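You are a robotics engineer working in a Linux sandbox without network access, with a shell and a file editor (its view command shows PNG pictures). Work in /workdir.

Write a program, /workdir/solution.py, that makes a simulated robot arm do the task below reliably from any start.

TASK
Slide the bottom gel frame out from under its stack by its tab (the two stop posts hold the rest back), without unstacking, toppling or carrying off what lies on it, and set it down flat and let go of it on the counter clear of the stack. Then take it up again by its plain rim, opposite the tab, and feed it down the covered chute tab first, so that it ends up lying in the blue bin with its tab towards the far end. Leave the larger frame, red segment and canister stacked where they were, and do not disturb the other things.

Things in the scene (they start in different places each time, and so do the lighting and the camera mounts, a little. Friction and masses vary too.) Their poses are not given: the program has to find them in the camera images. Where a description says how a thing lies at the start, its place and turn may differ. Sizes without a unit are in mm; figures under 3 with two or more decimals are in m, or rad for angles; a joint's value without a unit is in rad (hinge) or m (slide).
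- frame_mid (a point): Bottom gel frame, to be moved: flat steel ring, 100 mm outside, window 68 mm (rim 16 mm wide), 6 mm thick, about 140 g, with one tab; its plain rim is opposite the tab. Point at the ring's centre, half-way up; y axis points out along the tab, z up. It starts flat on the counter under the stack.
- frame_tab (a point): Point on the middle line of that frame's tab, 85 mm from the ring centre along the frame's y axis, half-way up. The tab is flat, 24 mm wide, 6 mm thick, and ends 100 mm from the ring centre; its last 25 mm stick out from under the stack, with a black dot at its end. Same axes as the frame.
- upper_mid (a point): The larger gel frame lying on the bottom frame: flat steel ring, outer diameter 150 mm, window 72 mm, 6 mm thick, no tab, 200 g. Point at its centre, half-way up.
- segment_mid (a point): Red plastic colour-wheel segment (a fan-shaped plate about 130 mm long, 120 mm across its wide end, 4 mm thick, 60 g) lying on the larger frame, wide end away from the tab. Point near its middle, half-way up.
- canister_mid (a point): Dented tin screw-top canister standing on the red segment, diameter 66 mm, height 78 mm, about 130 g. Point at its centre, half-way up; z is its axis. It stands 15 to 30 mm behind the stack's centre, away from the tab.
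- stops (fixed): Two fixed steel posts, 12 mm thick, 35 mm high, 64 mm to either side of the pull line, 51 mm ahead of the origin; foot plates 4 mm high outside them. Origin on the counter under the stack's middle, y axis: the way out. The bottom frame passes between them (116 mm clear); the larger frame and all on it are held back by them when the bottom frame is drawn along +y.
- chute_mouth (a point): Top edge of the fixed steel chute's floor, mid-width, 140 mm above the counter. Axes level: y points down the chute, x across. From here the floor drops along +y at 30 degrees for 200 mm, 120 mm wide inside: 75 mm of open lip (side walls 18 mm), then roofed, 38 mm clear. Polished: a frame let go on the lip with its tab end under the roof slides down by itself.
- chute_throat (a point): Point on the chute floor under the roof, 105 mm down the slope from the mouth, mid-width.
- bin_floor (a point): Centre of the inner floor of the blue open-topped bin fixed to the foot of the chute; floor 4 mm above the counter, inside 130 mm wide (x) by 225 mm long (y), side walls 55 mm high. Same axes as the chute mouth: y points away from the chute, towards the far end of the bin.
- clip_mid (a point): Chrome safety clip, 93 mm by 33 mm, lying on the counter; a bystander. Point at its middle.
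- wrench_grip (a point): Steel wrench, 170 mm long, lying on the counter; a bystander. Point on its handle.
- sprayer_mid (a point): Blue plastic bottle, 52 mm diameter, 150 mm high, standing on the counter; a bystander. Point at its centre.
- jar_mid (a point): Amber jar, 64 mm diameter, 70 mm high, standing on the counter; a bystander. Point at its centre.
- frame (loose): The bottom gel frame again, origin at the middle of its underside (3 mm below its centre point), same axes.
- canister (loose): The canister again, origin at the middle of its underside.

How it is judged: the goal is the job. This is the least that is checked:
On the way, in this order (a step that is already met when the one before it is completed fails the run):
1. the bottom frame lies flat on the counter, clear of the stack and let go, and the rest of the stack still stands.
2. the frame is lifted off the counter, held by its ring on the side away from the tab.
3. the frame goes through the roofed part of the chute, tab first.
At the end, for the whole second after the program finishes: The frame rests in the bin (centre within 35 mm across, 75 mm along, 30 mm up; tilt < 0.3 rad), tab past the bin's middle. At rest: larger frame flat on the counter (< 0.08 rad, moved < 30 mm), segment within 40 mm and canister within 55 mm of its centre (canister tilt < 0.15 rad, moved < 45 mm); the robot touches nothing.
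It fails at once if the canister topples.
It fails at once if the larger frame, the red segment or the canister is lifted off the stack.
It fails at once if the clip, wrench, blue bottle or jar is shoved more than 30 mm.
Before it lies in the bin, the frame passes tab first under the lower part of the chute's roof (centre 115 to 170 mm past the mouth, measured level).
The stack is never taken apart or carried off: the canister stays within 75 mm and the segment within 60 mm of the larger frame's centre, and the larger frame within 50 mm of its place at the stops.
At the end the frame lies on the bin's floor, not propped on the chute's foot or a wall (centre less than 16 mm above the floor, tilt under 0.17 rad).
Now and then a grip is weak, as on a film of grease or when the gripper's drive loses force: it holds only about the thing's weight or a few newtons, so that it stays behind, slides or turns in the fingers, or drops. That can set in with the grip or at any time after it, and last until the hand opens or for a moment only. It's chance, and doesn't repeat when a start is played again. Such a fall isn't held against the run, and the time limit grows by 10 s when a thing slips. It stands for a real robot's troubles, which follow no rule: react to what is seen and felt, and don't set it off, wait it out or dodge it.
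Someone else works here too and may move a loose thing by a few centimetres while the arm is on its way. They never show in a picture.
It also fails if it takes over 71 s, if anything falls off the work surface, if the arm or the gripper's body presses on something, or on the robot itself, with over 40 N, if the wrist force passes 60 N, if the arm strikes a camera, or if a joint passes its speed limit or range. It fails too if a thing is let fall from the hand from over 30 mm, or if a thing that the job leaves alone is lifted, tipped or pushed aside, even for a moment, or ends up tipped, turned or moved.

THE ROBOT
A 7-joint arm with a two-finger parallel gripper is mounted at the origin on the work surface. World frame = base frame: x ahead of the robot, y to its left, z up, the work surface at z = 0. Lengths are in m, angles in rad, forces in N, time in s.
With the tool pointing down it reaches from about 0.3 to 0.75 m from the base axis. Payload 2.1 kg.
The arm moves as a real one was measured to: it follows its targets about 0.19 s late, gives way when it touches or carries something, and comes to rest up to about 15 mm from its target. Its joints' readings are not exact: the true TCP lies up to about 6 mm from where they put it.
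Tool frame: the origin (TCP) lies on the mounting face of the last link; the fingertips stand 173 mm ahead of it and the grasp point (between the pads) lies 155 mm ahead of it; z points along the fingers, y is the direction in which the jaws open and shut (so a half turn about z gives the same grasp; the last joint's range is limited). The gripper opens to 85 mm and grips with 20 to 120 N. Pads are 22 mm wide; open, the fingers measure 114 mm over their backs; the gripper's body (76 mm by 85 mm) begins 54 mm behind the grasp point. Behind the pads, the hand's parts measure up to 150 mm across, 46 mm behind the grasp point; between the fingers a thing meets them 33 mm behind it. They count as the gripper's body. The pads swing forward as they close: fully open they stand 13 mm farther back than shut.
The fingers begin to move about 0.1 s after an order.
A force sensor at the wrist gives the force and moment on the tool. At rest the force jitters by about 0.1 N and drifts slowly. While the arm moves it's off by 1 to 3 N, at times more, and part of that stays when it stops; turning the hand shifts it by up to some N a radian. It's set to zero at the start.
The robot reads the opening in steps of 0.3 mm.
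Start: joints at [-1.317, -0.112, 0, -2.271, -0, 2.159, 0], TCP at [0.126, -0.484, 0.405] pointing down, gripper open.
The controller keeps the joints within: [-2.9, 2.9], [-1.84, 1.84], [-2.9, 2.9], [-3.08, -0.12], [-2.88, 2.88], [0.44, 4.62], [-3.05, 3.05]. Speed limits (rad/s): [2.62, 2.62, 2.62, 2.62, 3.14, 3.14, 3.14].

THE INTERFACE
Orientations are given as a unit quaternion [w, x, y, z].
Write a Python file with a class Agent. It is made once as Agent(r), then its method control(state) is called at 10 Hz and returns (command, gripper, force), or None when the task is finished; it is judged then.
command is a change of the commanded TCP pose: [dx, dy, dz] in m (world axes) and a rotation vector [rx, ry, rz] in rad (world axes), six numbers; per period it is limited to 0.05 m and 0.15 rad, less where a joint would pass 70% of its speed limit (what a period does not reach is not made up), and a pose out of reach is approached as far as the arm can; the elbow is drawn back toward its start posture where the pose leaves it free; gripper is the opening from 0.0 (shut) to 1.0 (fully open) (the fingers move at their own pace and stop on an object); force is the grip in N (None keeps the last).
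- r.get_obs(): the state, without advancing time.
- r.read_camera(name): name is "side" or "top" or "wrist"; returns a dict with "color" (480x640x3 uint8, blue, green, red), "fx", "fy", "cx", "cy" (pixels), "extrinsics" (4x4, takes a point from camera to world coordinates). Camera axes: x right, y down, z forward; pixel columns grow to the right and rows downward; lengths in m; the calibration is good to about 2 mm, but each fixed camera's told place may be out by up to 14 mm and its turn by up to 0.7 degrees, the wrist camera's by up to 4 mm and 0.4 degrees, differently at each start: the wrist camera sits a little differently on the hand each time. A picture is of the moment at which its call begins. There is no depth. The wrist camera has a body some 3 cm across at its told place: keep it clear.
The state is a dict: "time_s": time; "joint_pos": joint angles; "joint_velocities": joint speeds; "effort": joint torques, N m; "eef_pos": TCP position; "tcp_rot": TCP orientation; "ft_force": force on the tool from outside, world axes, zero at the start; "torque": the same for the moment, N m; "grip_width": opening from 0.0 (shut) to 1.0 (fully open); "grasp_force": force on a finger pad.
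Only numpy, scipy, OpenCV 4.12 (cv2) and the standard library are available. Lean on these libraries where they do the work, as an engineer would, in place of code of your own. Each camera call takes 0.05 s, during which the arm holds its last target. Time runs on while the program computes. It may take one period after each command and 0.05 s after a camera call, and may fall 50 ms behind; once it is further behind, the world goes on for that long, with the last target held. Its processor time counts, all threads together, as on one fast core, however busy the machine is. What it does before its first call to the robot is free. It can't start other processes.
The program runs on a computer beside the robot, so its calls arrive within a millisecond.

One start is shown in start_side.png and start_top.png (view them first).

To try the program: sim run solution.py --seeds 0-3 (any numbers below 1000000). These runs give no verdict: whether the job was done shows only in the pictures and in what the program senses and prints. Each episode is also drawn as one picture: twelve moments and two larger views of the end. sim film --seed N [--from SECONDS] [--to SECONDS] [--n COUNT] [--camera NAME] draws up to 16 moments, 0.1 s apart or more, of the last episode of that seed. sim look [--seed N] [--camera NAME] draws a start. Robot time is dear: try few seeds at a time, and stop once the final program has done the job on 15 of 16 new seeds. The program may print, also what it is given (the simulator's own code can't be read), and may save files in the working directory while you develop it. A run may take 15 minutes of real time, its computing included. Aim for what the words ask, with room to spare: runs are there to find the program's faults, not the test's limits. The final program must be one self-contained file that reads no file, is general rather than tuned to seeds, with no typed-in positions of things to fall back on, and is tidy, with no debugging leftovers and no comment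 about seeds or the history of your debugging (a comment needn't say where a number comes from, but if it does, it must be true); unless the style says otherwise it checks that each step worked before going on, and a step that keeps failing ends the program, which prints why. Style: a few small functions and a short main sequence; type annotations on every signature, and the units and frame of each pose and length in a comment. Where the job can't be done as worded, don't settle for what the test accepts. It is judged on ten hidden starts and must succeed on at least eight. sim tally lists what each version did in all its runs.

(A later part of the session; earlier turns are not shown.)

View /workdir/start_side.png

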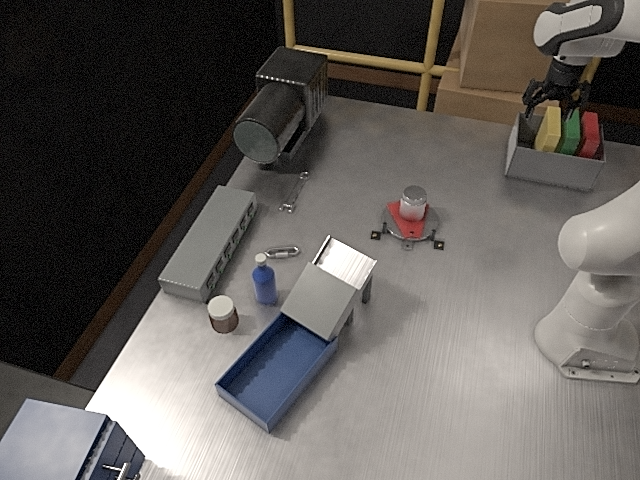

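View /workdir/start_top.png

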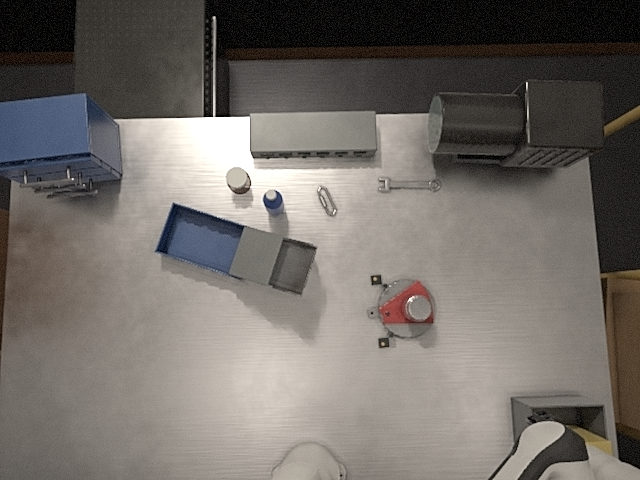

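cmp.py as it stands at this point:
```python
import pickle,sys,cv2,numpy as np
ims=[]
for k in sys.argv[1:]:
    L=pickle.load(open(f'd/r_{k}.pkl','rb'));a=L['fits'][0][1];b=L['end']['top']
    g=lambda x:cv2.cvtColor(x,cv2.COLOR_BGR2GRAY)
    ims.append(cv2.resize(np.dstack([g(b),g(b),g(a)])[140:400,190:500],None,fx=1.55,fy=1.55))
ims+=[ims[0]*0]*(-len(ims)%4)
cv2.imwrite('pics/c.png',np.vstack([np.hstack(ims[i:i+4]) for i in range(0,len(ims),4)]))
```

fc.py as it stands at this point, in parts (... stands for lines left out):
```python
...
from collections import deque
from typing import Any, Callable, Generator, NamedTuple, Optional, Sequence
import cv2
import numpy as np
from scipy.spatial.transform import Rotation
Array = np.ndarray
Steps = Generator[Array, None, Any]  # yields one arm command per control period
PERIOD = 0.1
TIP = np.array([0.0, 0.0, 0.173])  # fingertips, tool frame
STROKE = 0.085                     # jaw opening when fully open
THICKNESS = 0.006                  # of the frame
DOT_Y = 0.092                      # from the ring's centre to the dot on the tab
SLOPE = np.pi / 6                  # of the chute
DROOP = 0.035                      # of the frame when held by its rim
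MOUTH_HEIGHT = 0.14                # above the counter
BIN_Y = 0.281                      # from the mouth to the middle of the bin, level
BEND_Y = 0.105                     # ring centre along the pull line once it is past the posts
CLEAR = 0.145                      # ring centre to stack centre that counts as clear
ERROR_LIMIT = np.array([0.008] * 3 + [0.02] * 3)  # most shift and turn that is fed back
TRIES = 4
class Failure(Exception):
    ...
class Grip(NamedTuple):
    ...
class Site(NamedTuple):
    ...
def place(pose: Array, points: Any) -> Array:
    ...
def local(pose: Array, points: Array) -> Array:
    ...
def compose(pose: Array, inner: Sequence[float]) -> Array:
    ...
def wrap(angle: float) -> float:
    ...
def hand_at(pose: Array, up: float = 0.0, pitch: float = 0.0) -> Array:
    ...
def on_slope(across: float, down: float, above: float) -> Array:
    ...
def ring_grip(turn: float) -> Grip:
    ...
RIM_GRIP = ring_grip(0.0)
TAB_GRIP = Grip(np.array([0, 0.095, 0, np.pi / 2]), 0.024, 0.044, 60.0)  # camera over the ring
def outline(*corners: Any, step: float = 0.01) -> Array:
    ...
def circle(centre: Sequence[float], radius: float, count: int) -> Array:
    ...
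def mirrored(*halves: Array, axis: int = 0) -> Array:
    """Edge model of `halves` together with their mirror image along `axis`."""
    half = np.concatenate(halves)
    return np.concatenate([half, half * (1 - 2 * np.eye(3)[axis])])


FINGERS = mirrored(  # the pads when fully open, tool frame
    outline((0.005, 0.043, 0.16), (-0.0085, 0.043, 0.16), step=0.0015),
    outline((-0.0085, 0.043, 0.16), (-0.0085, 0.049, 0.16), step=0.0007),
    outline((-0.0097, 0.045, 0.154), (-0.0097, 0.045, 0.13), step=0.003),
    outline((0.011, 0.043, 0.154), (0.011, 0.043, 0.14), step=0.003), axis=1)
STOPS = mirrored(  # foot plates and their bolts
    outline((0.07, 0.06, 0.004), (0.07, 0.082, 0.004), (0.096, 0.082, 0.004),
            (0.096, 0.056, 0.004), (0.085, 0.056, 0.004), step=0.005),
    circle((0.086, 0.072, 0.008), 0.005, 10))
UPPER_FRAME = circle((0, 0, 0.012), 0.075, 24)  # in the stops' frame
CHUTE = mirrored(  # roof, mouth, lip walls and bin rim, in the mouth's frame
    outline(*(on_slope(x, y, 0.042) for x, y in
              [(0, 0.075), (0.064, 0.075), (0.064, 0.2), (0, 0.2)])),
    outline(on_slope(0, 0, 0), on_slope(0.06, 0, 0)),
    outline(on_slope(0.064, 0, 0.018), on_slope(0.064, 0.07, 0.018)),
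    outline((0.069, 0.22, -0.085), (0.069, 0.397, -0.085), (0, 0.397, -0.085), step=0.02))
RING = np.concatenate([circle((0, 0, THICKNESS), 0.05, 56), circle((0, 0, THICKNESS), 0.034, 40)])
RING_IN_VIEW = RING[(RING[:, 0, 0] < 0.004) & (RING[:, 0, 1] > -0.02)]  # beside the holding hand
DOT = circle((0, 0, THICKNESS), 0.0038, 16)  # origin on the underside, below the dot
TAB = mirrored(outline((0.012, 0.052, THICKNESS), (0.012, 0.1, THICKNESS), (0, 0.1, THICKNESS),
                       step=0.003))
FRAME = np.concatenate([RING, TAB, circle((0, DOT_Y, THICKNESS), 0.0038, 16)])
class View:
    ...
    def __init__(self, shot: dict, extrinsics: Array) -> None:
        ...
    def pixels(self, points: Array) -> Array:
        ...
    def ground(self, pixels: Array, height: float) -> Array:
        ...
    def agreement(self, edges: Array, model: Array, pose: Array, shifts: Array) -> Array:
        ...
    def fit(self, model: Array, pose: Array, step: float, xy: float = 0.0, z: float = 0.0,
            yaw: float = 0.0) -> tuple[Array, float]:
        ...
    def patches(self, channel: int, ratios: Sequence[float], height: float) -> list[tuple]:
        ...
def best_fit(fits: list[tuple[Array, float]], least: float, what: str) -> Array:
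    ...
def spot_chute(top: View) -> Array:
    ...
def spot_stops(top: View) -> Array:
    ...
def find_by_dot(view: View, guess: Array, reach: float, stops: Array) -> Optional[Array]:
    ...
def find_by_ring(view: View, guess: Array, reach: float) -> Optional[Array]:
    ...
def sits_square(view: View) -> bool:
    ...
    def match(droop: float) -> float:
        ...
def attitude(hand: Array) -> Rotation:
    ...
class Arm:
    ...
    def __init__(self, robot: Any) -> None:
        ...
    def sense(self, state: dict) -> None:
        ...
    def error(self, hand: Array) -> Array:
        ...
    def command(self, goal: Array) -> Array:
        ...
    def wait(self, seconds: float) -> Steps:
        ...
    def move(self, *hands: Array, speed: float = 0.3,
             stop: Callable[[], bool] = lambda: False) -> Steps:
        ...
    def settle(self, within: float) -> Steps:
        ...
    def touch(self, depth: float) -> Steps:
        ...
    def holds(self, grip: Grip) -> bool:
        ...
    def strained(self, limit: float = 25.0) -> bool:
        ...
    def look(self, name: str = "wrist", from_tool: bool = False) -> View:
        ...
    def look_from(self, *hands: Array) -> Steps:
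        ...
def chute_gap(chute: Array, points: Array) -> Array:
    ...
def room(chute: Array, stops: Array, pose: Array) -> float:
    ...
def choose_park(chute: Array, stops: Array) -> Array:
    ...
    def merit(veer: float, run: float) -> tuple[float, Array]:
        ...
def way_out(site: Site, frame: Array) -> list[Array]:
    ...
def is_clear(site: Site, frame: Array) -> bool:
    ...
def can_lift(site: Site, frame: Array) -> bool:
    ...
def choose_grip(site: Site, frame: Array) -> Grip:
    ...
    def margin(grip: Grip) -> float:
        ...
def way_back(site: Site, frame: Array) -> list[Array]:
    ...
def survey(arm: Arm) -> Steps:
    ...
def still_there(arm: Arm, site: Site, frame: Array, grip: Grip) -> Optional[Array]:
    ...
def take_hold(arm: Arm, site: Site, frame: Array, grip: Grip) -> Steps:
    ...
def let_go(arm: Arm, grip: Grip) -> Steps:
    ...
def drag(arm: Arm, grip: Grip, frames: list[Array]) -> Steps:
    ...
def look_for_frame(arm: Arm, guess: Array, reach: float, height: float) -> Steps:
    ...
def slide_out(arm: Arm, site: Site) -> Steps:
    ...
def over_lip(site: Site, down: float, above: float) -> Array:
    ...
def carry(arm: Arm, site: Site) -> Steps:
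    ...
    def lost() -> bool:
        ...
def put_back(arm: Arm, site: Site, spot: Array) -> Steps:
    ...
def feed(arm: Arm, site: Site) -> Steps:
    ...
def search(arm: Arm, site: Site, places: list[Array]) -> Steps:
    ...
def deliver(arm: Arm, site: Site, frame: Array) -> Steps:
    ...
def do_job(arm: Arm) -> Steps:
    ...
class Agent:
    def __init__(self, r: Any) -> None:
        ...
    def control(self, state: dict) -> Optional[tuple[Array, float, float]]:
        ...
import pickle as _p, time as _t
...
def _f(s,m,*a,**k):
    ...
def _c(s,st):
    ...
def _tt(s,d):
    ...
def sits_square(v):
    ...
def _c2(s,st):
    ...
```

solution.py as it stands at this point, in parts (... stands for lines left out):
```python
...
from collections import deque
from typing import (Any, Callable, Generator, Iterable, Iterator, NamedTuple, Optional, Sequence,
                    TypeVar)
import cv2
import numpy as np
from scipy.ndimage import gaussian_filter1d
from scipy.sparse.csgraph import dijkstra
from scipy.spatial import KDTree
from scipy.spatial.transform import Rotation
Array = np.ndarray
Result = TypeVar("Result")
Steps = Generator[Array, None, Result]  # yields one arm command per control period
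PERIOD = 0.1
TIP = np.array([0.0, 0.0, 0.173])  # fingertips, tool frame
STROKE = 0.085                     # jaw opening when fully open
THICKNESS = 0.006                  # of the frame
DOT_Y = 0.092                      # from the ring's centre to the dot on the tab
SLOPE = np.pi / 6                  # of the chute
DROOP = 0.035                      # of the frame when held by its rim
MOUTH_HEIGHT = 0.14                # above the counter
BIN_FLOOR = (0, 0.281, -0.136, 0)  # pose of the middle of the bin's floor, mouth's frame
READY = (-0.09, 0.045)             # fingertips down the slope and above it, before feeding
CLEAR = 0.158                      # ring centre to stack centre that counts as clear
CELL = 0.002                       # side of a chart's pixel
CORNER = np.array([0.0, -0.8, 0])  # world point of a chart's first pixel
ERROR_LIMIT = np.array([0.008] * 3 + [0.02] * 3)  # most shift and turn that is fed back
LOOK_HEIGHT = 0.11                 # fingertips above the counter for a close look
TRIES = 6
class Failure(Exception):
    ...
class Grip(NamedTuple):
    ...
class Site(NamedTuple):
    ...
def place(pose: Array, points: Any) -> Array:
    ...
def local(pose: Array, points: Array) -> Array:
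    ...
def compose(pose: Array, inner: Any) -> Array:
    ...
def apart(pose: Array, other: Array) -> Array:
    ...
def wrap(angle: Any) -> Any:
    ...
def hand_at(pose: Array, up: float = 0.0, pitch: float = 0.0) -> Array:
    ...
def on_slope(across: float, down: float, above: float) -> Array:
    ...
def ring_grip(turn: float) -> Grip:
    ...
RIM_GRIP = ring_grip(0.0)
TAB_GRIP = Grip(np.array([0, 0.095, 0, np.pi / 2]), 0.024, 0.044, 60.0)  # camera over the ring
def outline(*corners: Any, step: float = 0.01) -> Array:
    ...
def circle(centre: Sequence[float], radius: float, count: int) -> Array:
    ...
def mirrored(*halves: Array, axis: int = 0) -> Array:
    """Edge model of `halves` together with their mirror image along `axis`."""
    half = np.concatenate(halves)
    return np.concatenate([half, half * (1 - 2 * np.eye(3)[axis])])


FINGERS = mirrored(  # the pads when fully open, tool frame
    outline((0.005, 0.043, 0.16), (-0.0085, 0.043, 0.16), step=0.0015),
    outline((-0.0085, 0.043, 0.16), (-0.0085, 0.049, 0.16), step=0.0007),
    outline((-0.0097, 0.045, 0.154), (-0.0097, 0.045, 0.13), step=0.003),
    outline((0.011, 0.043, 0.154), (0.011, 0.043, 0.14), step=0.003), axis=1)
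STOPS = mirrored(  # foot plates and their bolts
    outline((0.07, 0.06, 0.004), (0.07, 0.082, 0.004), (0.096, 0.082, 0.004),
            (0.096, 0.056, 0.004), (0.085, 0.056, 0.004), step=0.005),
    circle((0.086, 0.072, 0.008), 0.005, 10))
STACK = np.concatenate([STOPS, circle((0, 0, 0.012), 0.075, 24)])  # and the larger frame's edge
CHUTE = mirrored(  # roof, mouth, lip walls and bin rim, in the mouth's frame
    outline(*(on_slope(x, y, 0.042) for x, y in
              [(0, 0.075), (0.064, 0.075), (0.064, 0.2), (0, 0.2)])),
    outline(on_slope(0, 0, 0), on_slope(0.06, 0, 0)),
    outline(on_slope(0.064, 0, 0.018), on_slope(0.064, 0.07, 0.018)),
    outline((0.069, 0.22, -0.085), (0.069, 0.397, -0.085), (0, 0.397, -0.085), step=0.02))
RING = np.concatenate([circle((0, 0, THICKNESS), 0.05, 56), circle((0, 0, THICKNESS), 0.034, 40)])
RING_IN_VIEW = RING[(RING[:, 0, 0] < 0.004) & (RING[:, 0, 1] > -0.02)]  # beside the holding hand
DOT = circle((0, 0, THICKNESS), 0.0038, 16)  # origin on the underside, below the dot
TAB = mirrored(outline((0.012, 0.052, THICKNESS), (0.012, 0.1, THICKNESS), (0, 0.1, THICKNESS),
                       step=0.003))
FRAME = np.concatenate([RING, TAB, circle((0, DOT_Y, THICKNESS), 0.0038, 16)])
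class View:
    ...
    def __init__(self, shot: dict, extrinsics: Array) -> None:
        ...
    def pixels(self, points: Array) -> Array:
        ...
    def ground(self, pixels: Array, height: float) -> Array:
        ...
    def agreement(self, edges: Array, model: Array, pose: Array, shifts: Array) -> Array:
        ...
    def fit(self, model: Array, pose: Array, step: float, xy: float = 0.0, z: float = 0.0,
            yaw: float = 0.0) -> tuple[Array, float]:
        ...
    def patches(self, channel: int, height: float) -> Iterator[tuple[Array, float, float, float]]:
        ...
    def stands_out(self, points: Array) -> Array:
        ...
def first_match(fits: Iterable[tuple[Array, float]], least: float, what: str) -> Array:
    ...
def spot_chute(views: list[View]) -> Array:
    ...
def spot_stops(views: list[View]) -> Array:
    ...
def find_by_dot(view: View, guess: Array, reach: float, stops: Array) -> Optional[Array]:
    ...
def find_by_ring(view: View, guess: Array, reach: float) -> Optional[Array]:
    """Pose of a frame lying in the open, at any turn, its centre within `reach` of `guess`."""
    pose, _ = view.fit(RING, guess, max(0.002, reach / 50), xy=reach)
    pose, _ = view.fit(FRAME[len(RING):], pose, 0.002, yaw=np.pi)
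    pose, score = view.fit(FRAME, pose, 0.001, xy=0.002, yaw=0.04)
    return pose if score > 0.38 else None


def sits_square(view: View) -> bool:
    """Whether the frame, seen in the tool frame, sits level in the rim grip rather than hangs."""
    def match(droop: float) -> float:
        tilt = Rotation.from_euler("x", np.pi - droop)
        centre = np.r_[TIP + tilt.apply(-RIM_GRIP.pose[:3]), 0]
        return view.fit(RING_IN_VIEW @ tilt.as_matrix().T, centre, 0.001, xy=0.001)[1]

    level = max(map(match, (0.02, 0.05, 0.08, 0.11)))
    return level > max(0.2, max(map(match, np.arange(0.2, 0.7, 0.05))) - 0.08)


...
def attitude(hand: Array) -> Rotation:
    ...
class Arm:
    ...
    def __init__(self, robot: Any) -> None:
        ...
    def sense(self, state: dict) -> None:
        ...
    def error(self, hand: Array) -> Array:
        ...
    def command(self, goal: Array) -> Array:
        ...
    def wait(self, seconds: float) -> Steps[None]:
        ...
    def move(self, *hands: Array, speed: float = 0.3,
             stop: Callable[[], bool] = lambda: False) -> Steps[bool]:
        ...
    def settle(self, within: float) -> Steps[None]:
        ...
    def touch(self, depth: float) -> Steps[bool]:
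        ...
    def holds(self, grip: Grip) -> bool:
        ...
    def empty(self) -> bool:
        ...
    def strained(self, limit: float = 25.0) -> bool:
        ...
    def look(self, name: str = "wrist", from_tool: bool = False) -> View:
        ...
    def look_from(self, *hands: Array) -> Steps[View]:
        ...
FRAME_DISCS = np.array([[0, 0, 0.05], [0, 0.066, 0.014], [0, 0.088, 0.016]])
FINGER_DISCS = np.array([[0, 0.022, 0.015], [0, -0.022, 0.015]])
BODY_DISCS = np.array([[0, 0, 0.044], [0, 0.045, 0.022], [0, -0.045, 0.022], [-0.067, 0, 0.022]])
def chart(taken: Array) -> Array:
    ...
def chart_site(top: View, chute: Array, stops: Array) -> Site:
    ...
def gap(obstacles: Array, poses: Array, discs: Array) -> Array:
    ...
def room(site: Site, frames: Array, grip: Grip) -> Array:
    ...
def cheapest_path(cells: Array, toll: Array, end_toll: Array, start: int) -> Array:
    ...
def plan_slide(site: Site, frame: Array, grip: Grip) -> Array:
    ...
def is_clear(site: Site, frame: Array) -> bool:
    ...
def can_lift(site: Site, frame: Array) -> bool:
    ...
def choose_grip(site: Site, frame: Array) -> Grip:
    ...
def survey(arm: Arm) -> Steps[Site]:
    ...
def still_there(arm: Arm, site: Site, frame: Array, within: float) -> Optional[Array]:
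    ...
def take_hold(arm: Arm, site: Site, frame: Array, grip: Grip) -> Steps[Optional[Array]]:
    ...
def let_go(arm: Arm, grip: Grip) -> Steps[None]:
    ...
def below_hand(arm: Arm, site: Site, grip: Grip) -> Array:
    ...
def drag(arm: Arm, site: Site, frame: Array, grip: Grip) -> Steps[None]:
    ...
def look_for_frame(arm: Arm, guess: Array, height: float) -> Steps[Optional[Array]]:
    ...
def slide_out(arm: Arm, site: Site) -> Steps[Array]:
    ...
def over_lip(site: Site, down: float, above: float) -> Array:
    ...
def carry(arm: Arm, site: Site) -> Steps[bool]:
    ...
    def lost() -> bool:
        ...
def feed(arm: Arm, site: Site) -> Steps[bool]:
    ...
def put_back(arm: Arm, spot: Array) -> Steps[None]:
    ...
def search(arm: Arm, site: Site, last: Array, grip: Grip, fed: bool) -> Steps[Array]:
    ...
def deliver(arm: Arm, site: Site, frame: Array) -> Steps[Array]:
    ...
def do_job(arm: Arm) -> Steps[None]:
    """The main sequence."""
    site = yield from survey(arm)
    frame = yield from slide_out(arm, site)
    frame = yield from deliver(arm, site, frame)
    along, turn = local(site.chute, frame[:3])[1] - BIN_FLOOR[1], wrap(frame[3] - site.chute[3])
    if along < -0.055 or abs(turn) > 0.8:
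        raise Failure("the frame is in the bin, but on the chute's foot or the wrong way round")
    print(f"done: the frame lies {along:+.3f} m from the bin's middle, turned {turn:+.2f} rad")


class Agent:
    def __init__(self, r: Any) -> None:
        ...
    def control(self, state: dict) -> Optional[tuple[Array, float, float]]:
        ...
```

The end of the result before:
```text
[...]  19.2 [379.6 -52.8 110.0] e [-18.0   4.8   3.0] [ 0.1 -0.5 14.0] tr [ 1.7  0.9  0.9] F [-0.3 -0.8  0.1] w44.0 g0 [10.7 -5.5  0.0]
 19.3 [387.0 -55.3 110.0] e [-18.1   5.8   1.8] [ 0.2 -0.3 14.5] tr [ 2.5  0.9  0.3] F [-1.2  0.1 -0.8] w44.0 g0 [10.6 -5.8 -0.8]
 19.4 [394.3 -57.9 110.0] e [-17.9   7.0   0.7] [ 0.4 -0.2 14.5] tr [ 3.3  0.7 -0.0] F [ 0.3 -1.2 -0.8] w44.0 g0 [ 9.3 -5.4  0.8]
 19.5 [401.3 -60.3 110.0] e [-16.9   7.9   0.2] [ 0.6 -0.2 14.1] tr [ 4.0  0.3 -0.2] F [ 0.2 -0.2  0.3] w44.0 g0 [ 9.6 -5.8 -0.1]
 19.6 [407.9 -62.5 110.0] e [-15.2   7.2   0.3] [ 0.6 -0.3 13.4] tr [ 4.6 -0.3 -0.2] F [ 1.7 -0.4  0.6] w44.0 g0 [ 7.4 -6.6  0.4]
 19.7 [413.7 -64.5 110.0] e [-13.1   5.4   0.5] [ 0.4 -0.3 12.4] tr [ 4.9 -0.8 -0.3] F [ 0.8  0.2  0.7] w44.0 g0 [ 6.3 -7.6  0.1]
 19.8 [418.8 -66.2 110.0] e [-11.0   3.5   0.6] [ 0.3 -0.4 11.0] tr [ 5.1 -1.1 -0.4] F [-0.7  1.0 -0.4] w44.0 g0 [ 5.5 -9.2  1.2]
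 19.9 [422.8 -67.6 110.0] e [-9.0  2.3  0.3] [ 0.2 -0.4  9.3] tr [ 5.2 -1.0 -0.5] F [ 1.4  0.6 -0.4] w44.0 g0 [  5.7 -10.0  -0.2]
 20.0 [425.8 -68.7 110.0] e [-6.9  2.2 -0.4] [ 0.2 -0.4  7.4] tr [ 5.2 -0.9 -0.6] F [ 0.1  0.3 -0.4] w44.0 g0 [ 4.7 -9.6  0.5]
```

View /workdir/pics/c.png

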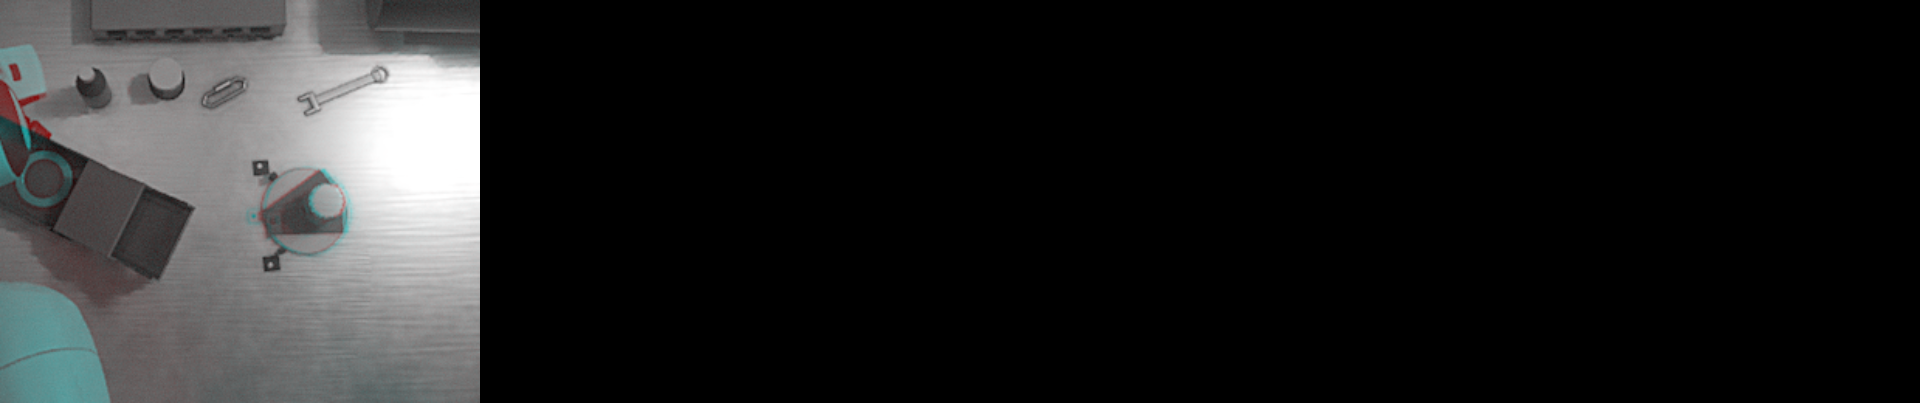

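```bash
cd /workdir && for s in 204 205 206 207 208 209 226 227 228 229 230; do sim look --seed $s --camera top; done > o.txt; cat o.txt | head -3; python - <<'EOF'
import re,cv2,pickle,numpy as np
L=pickle.load(open('d/lay.pkl','rb'));T=[cv2.resize(pickle.load(open(f,'rb'))['top']['color'],(160,120),interpolation=cv2.INTER_AREA).astype(float) for f,_,_ in L]
for p in re.findall(r'/\S+\.png',open('o.txt').read()):
    im=cv2.resize(cv2.imread(p),(160,120),interpolation=cv2.INTER_AREA);e=[np.abs(t-im).mean() for t in T];print(p,np.argmin(e),round(min(e),1))
EOF
```

```text
picture: /workdir/pics/look_6.png
picture: /workdir/pics/look_7.png
picture: /workdir/pics/look_8.png
/workdir/pics/look_6.png 19 0.0
/workdir/pics/look_7.png 18 0.0
/workdir/pics/look_8.png 20 0.0
/workdir/pics/look_9.png 21 0.0
/workdir/pics/look_10.png 22 0.0
/workdir/pics/look_11.png 24 0.0
/workdir/pics/look_12.png 38 0.0
/workdir/pics/look_13.png 41 0.0
/workdir/pics/look_14.png 45 0.0
/workdir/pics/look_15.png 42 0.0
/workdir/pics/look_16.png 43 0.0
```

```bash
cd /workdir && sim run dev.py --seeds 206,207,229 | tee o.txt; python cmp.py $(grep -o 'record [0-9]*' o.txt | cut -d' ' -f2)
```

View /workdir/pics/c.png

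```text
seed 206: ran (37.53 s, 0.43 s of it while the program computed)
  peaks (forces smoothed over 0.04 s; joint_speed as a share of its limit): {'wrist_N': 7.68, 'joint_speed': 0.66}
  printed:
       11.3 touch True [ 0.602  -0.2383 -0.0001]
       24.0 touch True [ 0.56   -0.2129  0.0005]
       25.7 inhand True 0.5 0.43 w 12.6
       27.5 inhand True 0.61 0.48 w 12.6
       29.3 inhand True 0.72 0.6 w 12.6
       32.5 touch True [0.4877 0.0265 0.1429]
    done: the frame lies -0.003 m from the bin's middle, turned -0.14 rad
      maxF 6.7 at 13.175
    FINGERS:0.93 CHUTE:0.79 STOPS:0.78 STOPS:0.80 STACK:0.57 DOT:0.93 DOT:0.93 DOT:0.93 RING:0.62 FRAME:0.63 RING:0.52 RING:0.39 RING:0.92 FRAME:0.92
    record 75874
seed 207: ran (36.43 s, 0.63 s of it while the program computed)
  peaks (forces smoothed over 0.04 s; joint_speed as a share of its limit): {'wrist_N': 15.88, 'joint_speed': 0.47}
  printed:
       11.4 touch True [ 0.588  -0.1794 -0.0003]
       23.7 touch True [ 0.4703 -0.1726 -0.0001]
       25.4 inhand True 0.75 0.58 w 12.6
       27.2 inhand True 0.75 0.58 w 12.6
       28.4 inhand True 0.81 0.64 w 12.6
       31.4 touch True [ 0.4438 -0.0468  0.1432]
    done: the frame lies -0.017 m from the bin's middle, turned +0.05 rad
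      maxF 11.9 at 23.6583
    FINGERS:0.94 CHUTE:0.73 STOPS:0.86 STOPS:0.88 STACK:0.61 DOT:0.95 DOT:0.97 DOT:0.97 RING:0.64 FRAME:0.61 RING:0.54 RING:0.36 RING:0.93 FRAME:0.93
    record 75825
seed 229: ran (37.56 s, 0.36 s of it while the program computed)
  peaks (forces smoothed over 0.04 s; joint_speed as a share of its limit): {'wrist_N': 10.88, 'joint_speed': 0.57}
  printed:
       11.1 touch True [ 0.4737 -0.1589 -0.0006]
       23.8 touch True [ 0.4191 -0.1377 -0.0001]
       25.5 inhand True 0.69 0.5 w 12.6
       27.3 inhand True 0.83 0.59 w 12.6
       29.3 inhand True 0.57 0.48 w 12.6
       32.6 touch True [ 0.4455 -0.0397  0.1431]
    done: the frame lies +0.004 m from the bin's middle, turned +0.30 rad
      maxF 9.9 at 11.5583
    FINGERS:0.85 CHUTE:0.67 STOPS:0.85 STOPS:0.86 STACK:0.61 DOT:0.94 DOT:0.95 DOT:0.96 RING:0.65 FRAME:0.69 RING:0.53 RING:0.42 RING:0.89 FRAME:0.90
    record 75890
seed 206 drawn, picture: /workdir/pics/film_90_206.png
seed 207 drawn, picture: /workdir/pics/film_90_207.png
seed 229 drawn, picture: /workdir/pics/film_90_229.png
3 run
```

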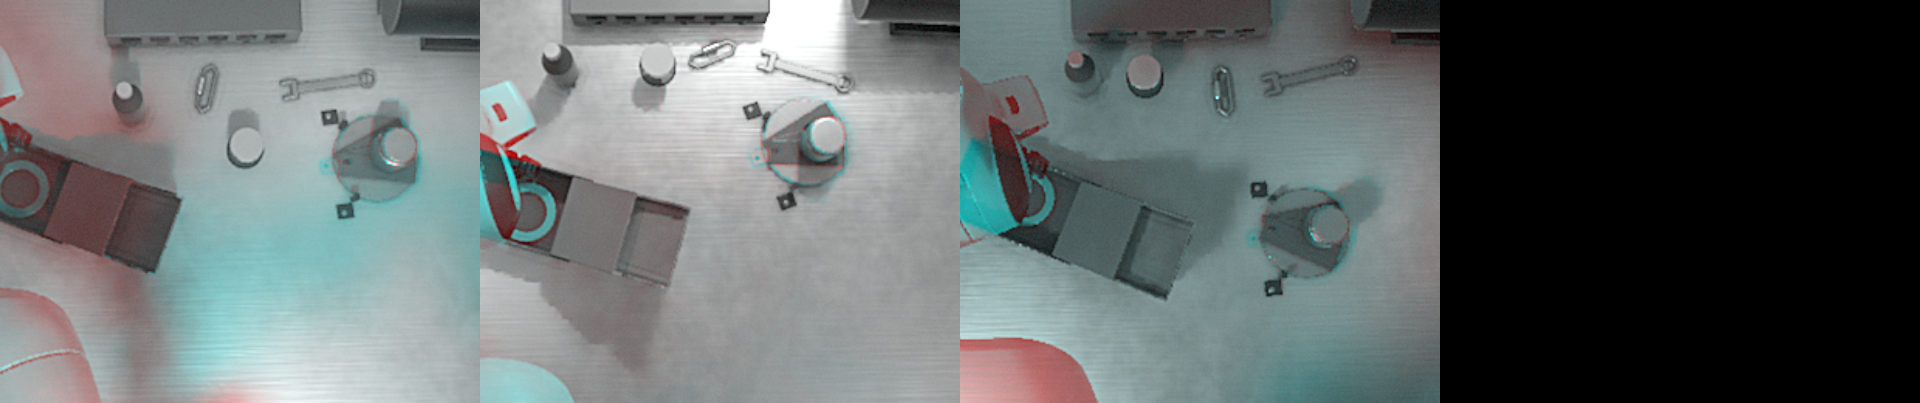

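```bash
cd /workdir && cat > t9.py <<'EOF'
import pickle,glob
from solution import *
np.set_printoptions(precision=3,suppress=True,linewidth=190)
LID=circle((0,0,0.088),0.033,32);UP=circle((0,0,0.006),0.075,40);R=[]
for i,(fn,c,s) in enumerate(pickle.load(open('d/lay.pkl','rb'))):
    d=pickle.load(open(fn,'rb'));V=View(d['top'],d['top']['extrinsics'])
    p,a=V.fit(LID+[[0,0,.006],[0,0,0]],s,.002,xy=.046);q,b=V.fit(UP+[[0,0,.006],[0,0,0]],s,.002,xy=.02)
    n=V.fit(LID,compose(s,[0,-.16,0,0]),.002,xy=.046)[1];m=V.fit(UP,compose(s,[0,-.19,0,0]),.002,xy=.02)[1]
    R.append([a,b,n,m,*local(s,p[:3])[:2],*local(s,q[:3])[:2]])
R=np.array(R);print(R.min(0),R.max(0),np.median(R,0),sep='\n')
EOF
python t9.py
```

```text
[ 0.468  0.512  0.029  0.004 -0.017 -0.031 -0.006 -0.012]
[0.834 0.71  0.202 0.158 0.011 0.046 0.004 0.002]
[ 0.664  0.596  0.096  0.059 -0.003 -0.014  0.001 -0.006]
```

```bash
cd /workdir && python - <<'EOF'
s=open('solution.py').read()
def rep(a,b,n=1):
    global s
    assert s.count(a)==n,(a,s.count(a)); s=s.replace(a,b)
rep('''STACK = np.concatenate([STOPS, circle((0, 0, 0.012), 0.075, 24)])  # and the larger frame's edge
''','''UPPER_FRAME = circle((0, 0, 0.012), 0.075, 24)  # in the stops' frame
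STACK = np.concatenate([STOPS, UPPER_FRAME])
LID = circle((0, -0.022, 0.088), 0.033, 32)  # of the upright canister, in the stops' frame
''')
rep('''def sits_square(''','''def stack_stands(top: View, stops: Array) -> bool:
    """Whether the larger frame and the lid of the upright canister show near their places."""
    return all(top.fit(model, stops, 0.002, xy=0.045)[1] > 0.33 for model in (UPPER_FRAME, LID))


def sits_square(''')
rep('''    print(f"done: the frame''','''    if not stack_stands(arm.look("top"), site.stops):
        raise Failure("the frame is in the bin, but the stack is not seen standing at the stops")
    print(f"done: the frame''')
open('solution.py','w').write(s)
EOF
mk(){ (cat solution.py hooks.py; sed "s/COND/$2/;s/DUR/$3/;s/GAP/$4/" fault.py) > $1; }
mk fa.py "w>.018 and _F['n']>19" 0.8 0.005
mk fb.py "w<.018 and a.goal[4]>.3" 0.4 0.005
mk fc.py "w<.018 and a.tip[2]>.12" 0.4 0.005
(sim run fa.py --seeds 229; sim run fb.py --seeds 102; sim run fc.py --seeds 206) | tee o.txt;  python cmp.py $(grep -o 'record [0-9]*' o.txt | cut -d' ' -f2)
```

View /workdir/pics/c.png

```text
seed 229: ran (44.89 s, 0.49 s of it while the program computed)
  peaks (forces smoothed over 0.04 s; joint_speed as a share of its limit): {'wrist_N': 14.73, 'joint_speed': 0.58}
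  printed:
       11.1 touch True [ 0.4737 -0.1589 -0.0006]
    FAULT at 13.5833 [ 0.4499 -0.1165  0.0015]
    the grip gave way or the frame snagged while it was being slid
       19.7 touch True [ 0.4302 -0.1152 -0.0008]
       30.9 touch True [ 0.4173 -0.1354 -0.0001]
       32.7 inhand True 0.68 0.55 w 12.6
       34.4 inhand True 0.84 0.58 w 12.6
       36.5 inhand True 0.53 0.46 w 12.6
       39.7 touch True [ 0.4456 -0.0397  0.1431]
    done: the frame lies +0.003 m from the bin's middle, turned +0.32 rad
      maxF 12.5 at 20.1333
    FINGERS:0.85 CHUTE:0.66 STOPS:0.87 STOPS:0.87 STACK:0.61 DOT:0.95 DOT:0.94 DOT:0.96 DOT:0.94 82:0.52 DOT:0.97 78:0.64 DOT:0.97 79:0.58 RING:0.64 FRAME:0.70 RING:0.53 RING:0.44 RING:0.89 FRAME:0.90 UPPER_FRAME:0.55 LID:0.72
    record 77010
seed 229 drawn, picture: /workdir/pics/film_91_229.png
1 run
seed 102: ran (62.64 s, 0.44 s of it while the program computed)
  peaks (forces smoothed over 0.04 s; joint_speed as a share of its limit): {'wrist_N': 16.15, 'joint_speed': 0.57}
  printed:
       11.5 touch True [ 0.5057 -0.1344 -0.0005]
       23.9 touch True [ 0.4523 -0.1121  0.0001]
       25.6 inhand True 0.54 0.4 w 12.6
       27.4 inhand True 0.59 0.43 w 12.6
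    FAULT at 28.4 [ 0.447  -0.0881  0.2236]
    the grip gave way while the frame was being carried
       33.8 touch True [ 0.3599 -0.1772 -0.0003]
       39.8 touch True [ 0.3593 -0.178  -0.0003]
       46.0 touch True [ 0.3577 -0.1781 -0.0004]
       52.0 touch True [ 0.3556 -0.1756 -0.0003]
       58.2 touch True [ 0.3541 -0.1725 -0.0003]
    stopped: could not get the frame into the bin
      maxF 24.1 at 34.2417
    FINGERS:0.93 CHUTE:0.79 STOPS:0.90 STOPS:0.90 STACK:0.59 DOT:0.95 DOT:0.97 DOT:0.96 RING:0.66 FRAME:0.64 RING:0.40 RING:0.35 RING:0.69 FRAME:0.69 RING:0.52 RING:0.42 RING:0.62 FRAME:0.67 RING:0.54 RING:0.45 RING:0.61 FRAME:0.65 RING:0.55 RING:0.44 RING:0.62 FRAME:0.67 RING:0.55 RING:0.47 RING:0.65 FRAME:0.68 RING:0.59 RING:0.49 RING:0.63 FRAME:0.66
    record 78120
seed 102 drawn, picture: /workdir/pics/film_92_102.png
1 run
seed 206: ran (45.42 s, 0.47 s of it while the program computed)
  peaks (forces smoothed over 0.04 s; joint_speed as a share of its limit): {'wrist_N': 7.99, 'joint_speed': 0.65}
  printed:
       11.3 touch True [ 0.6022 -0.2383 -0.0001]
       23.9 touch True [ 0.5603 -0.213   0.0005]
       25.7 inhand True 0.52 0.42 w 12.6
    FAULT at 26.6417 [ 0.5616 -0.2132  0.1275]
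    the grip gave way while the frame was being carried
       31.8 touch True [ 0.5417 -0.2247  0.0004]
       33.6 inhand True 0.46 0.41 w 12.6
       35.3 inhand True 0.59 0.42 w 12.6
       37.2 inhand True 0.69 0.59 w 12.6
       40.3 touch True [0.4879 0.0264 0.1429]
    done: the frame lies -0.004 m from the bin's middle, turned -0.12 rad
      maxF 7.7 at 31.9167
    FINGERS:0.93 CHUTE:0.79 STOPS:0.77 STOPS:0.79 STACK:0.56 DOT:0.94 DOT:0.94 DOT:0.94 RING:0.63 FRAME:0.63 RING:0.54 RING:0.37 RING:0.62 FRAME:0.57 RING:0.52 RING:0.35 RING:0.91 FRAME:0.92 UPPER_FRAME:0.65 LID:0.75
    record 79013
seed 206 drawn, picture: /workdir/pics/film_93_206.png
1 run
```

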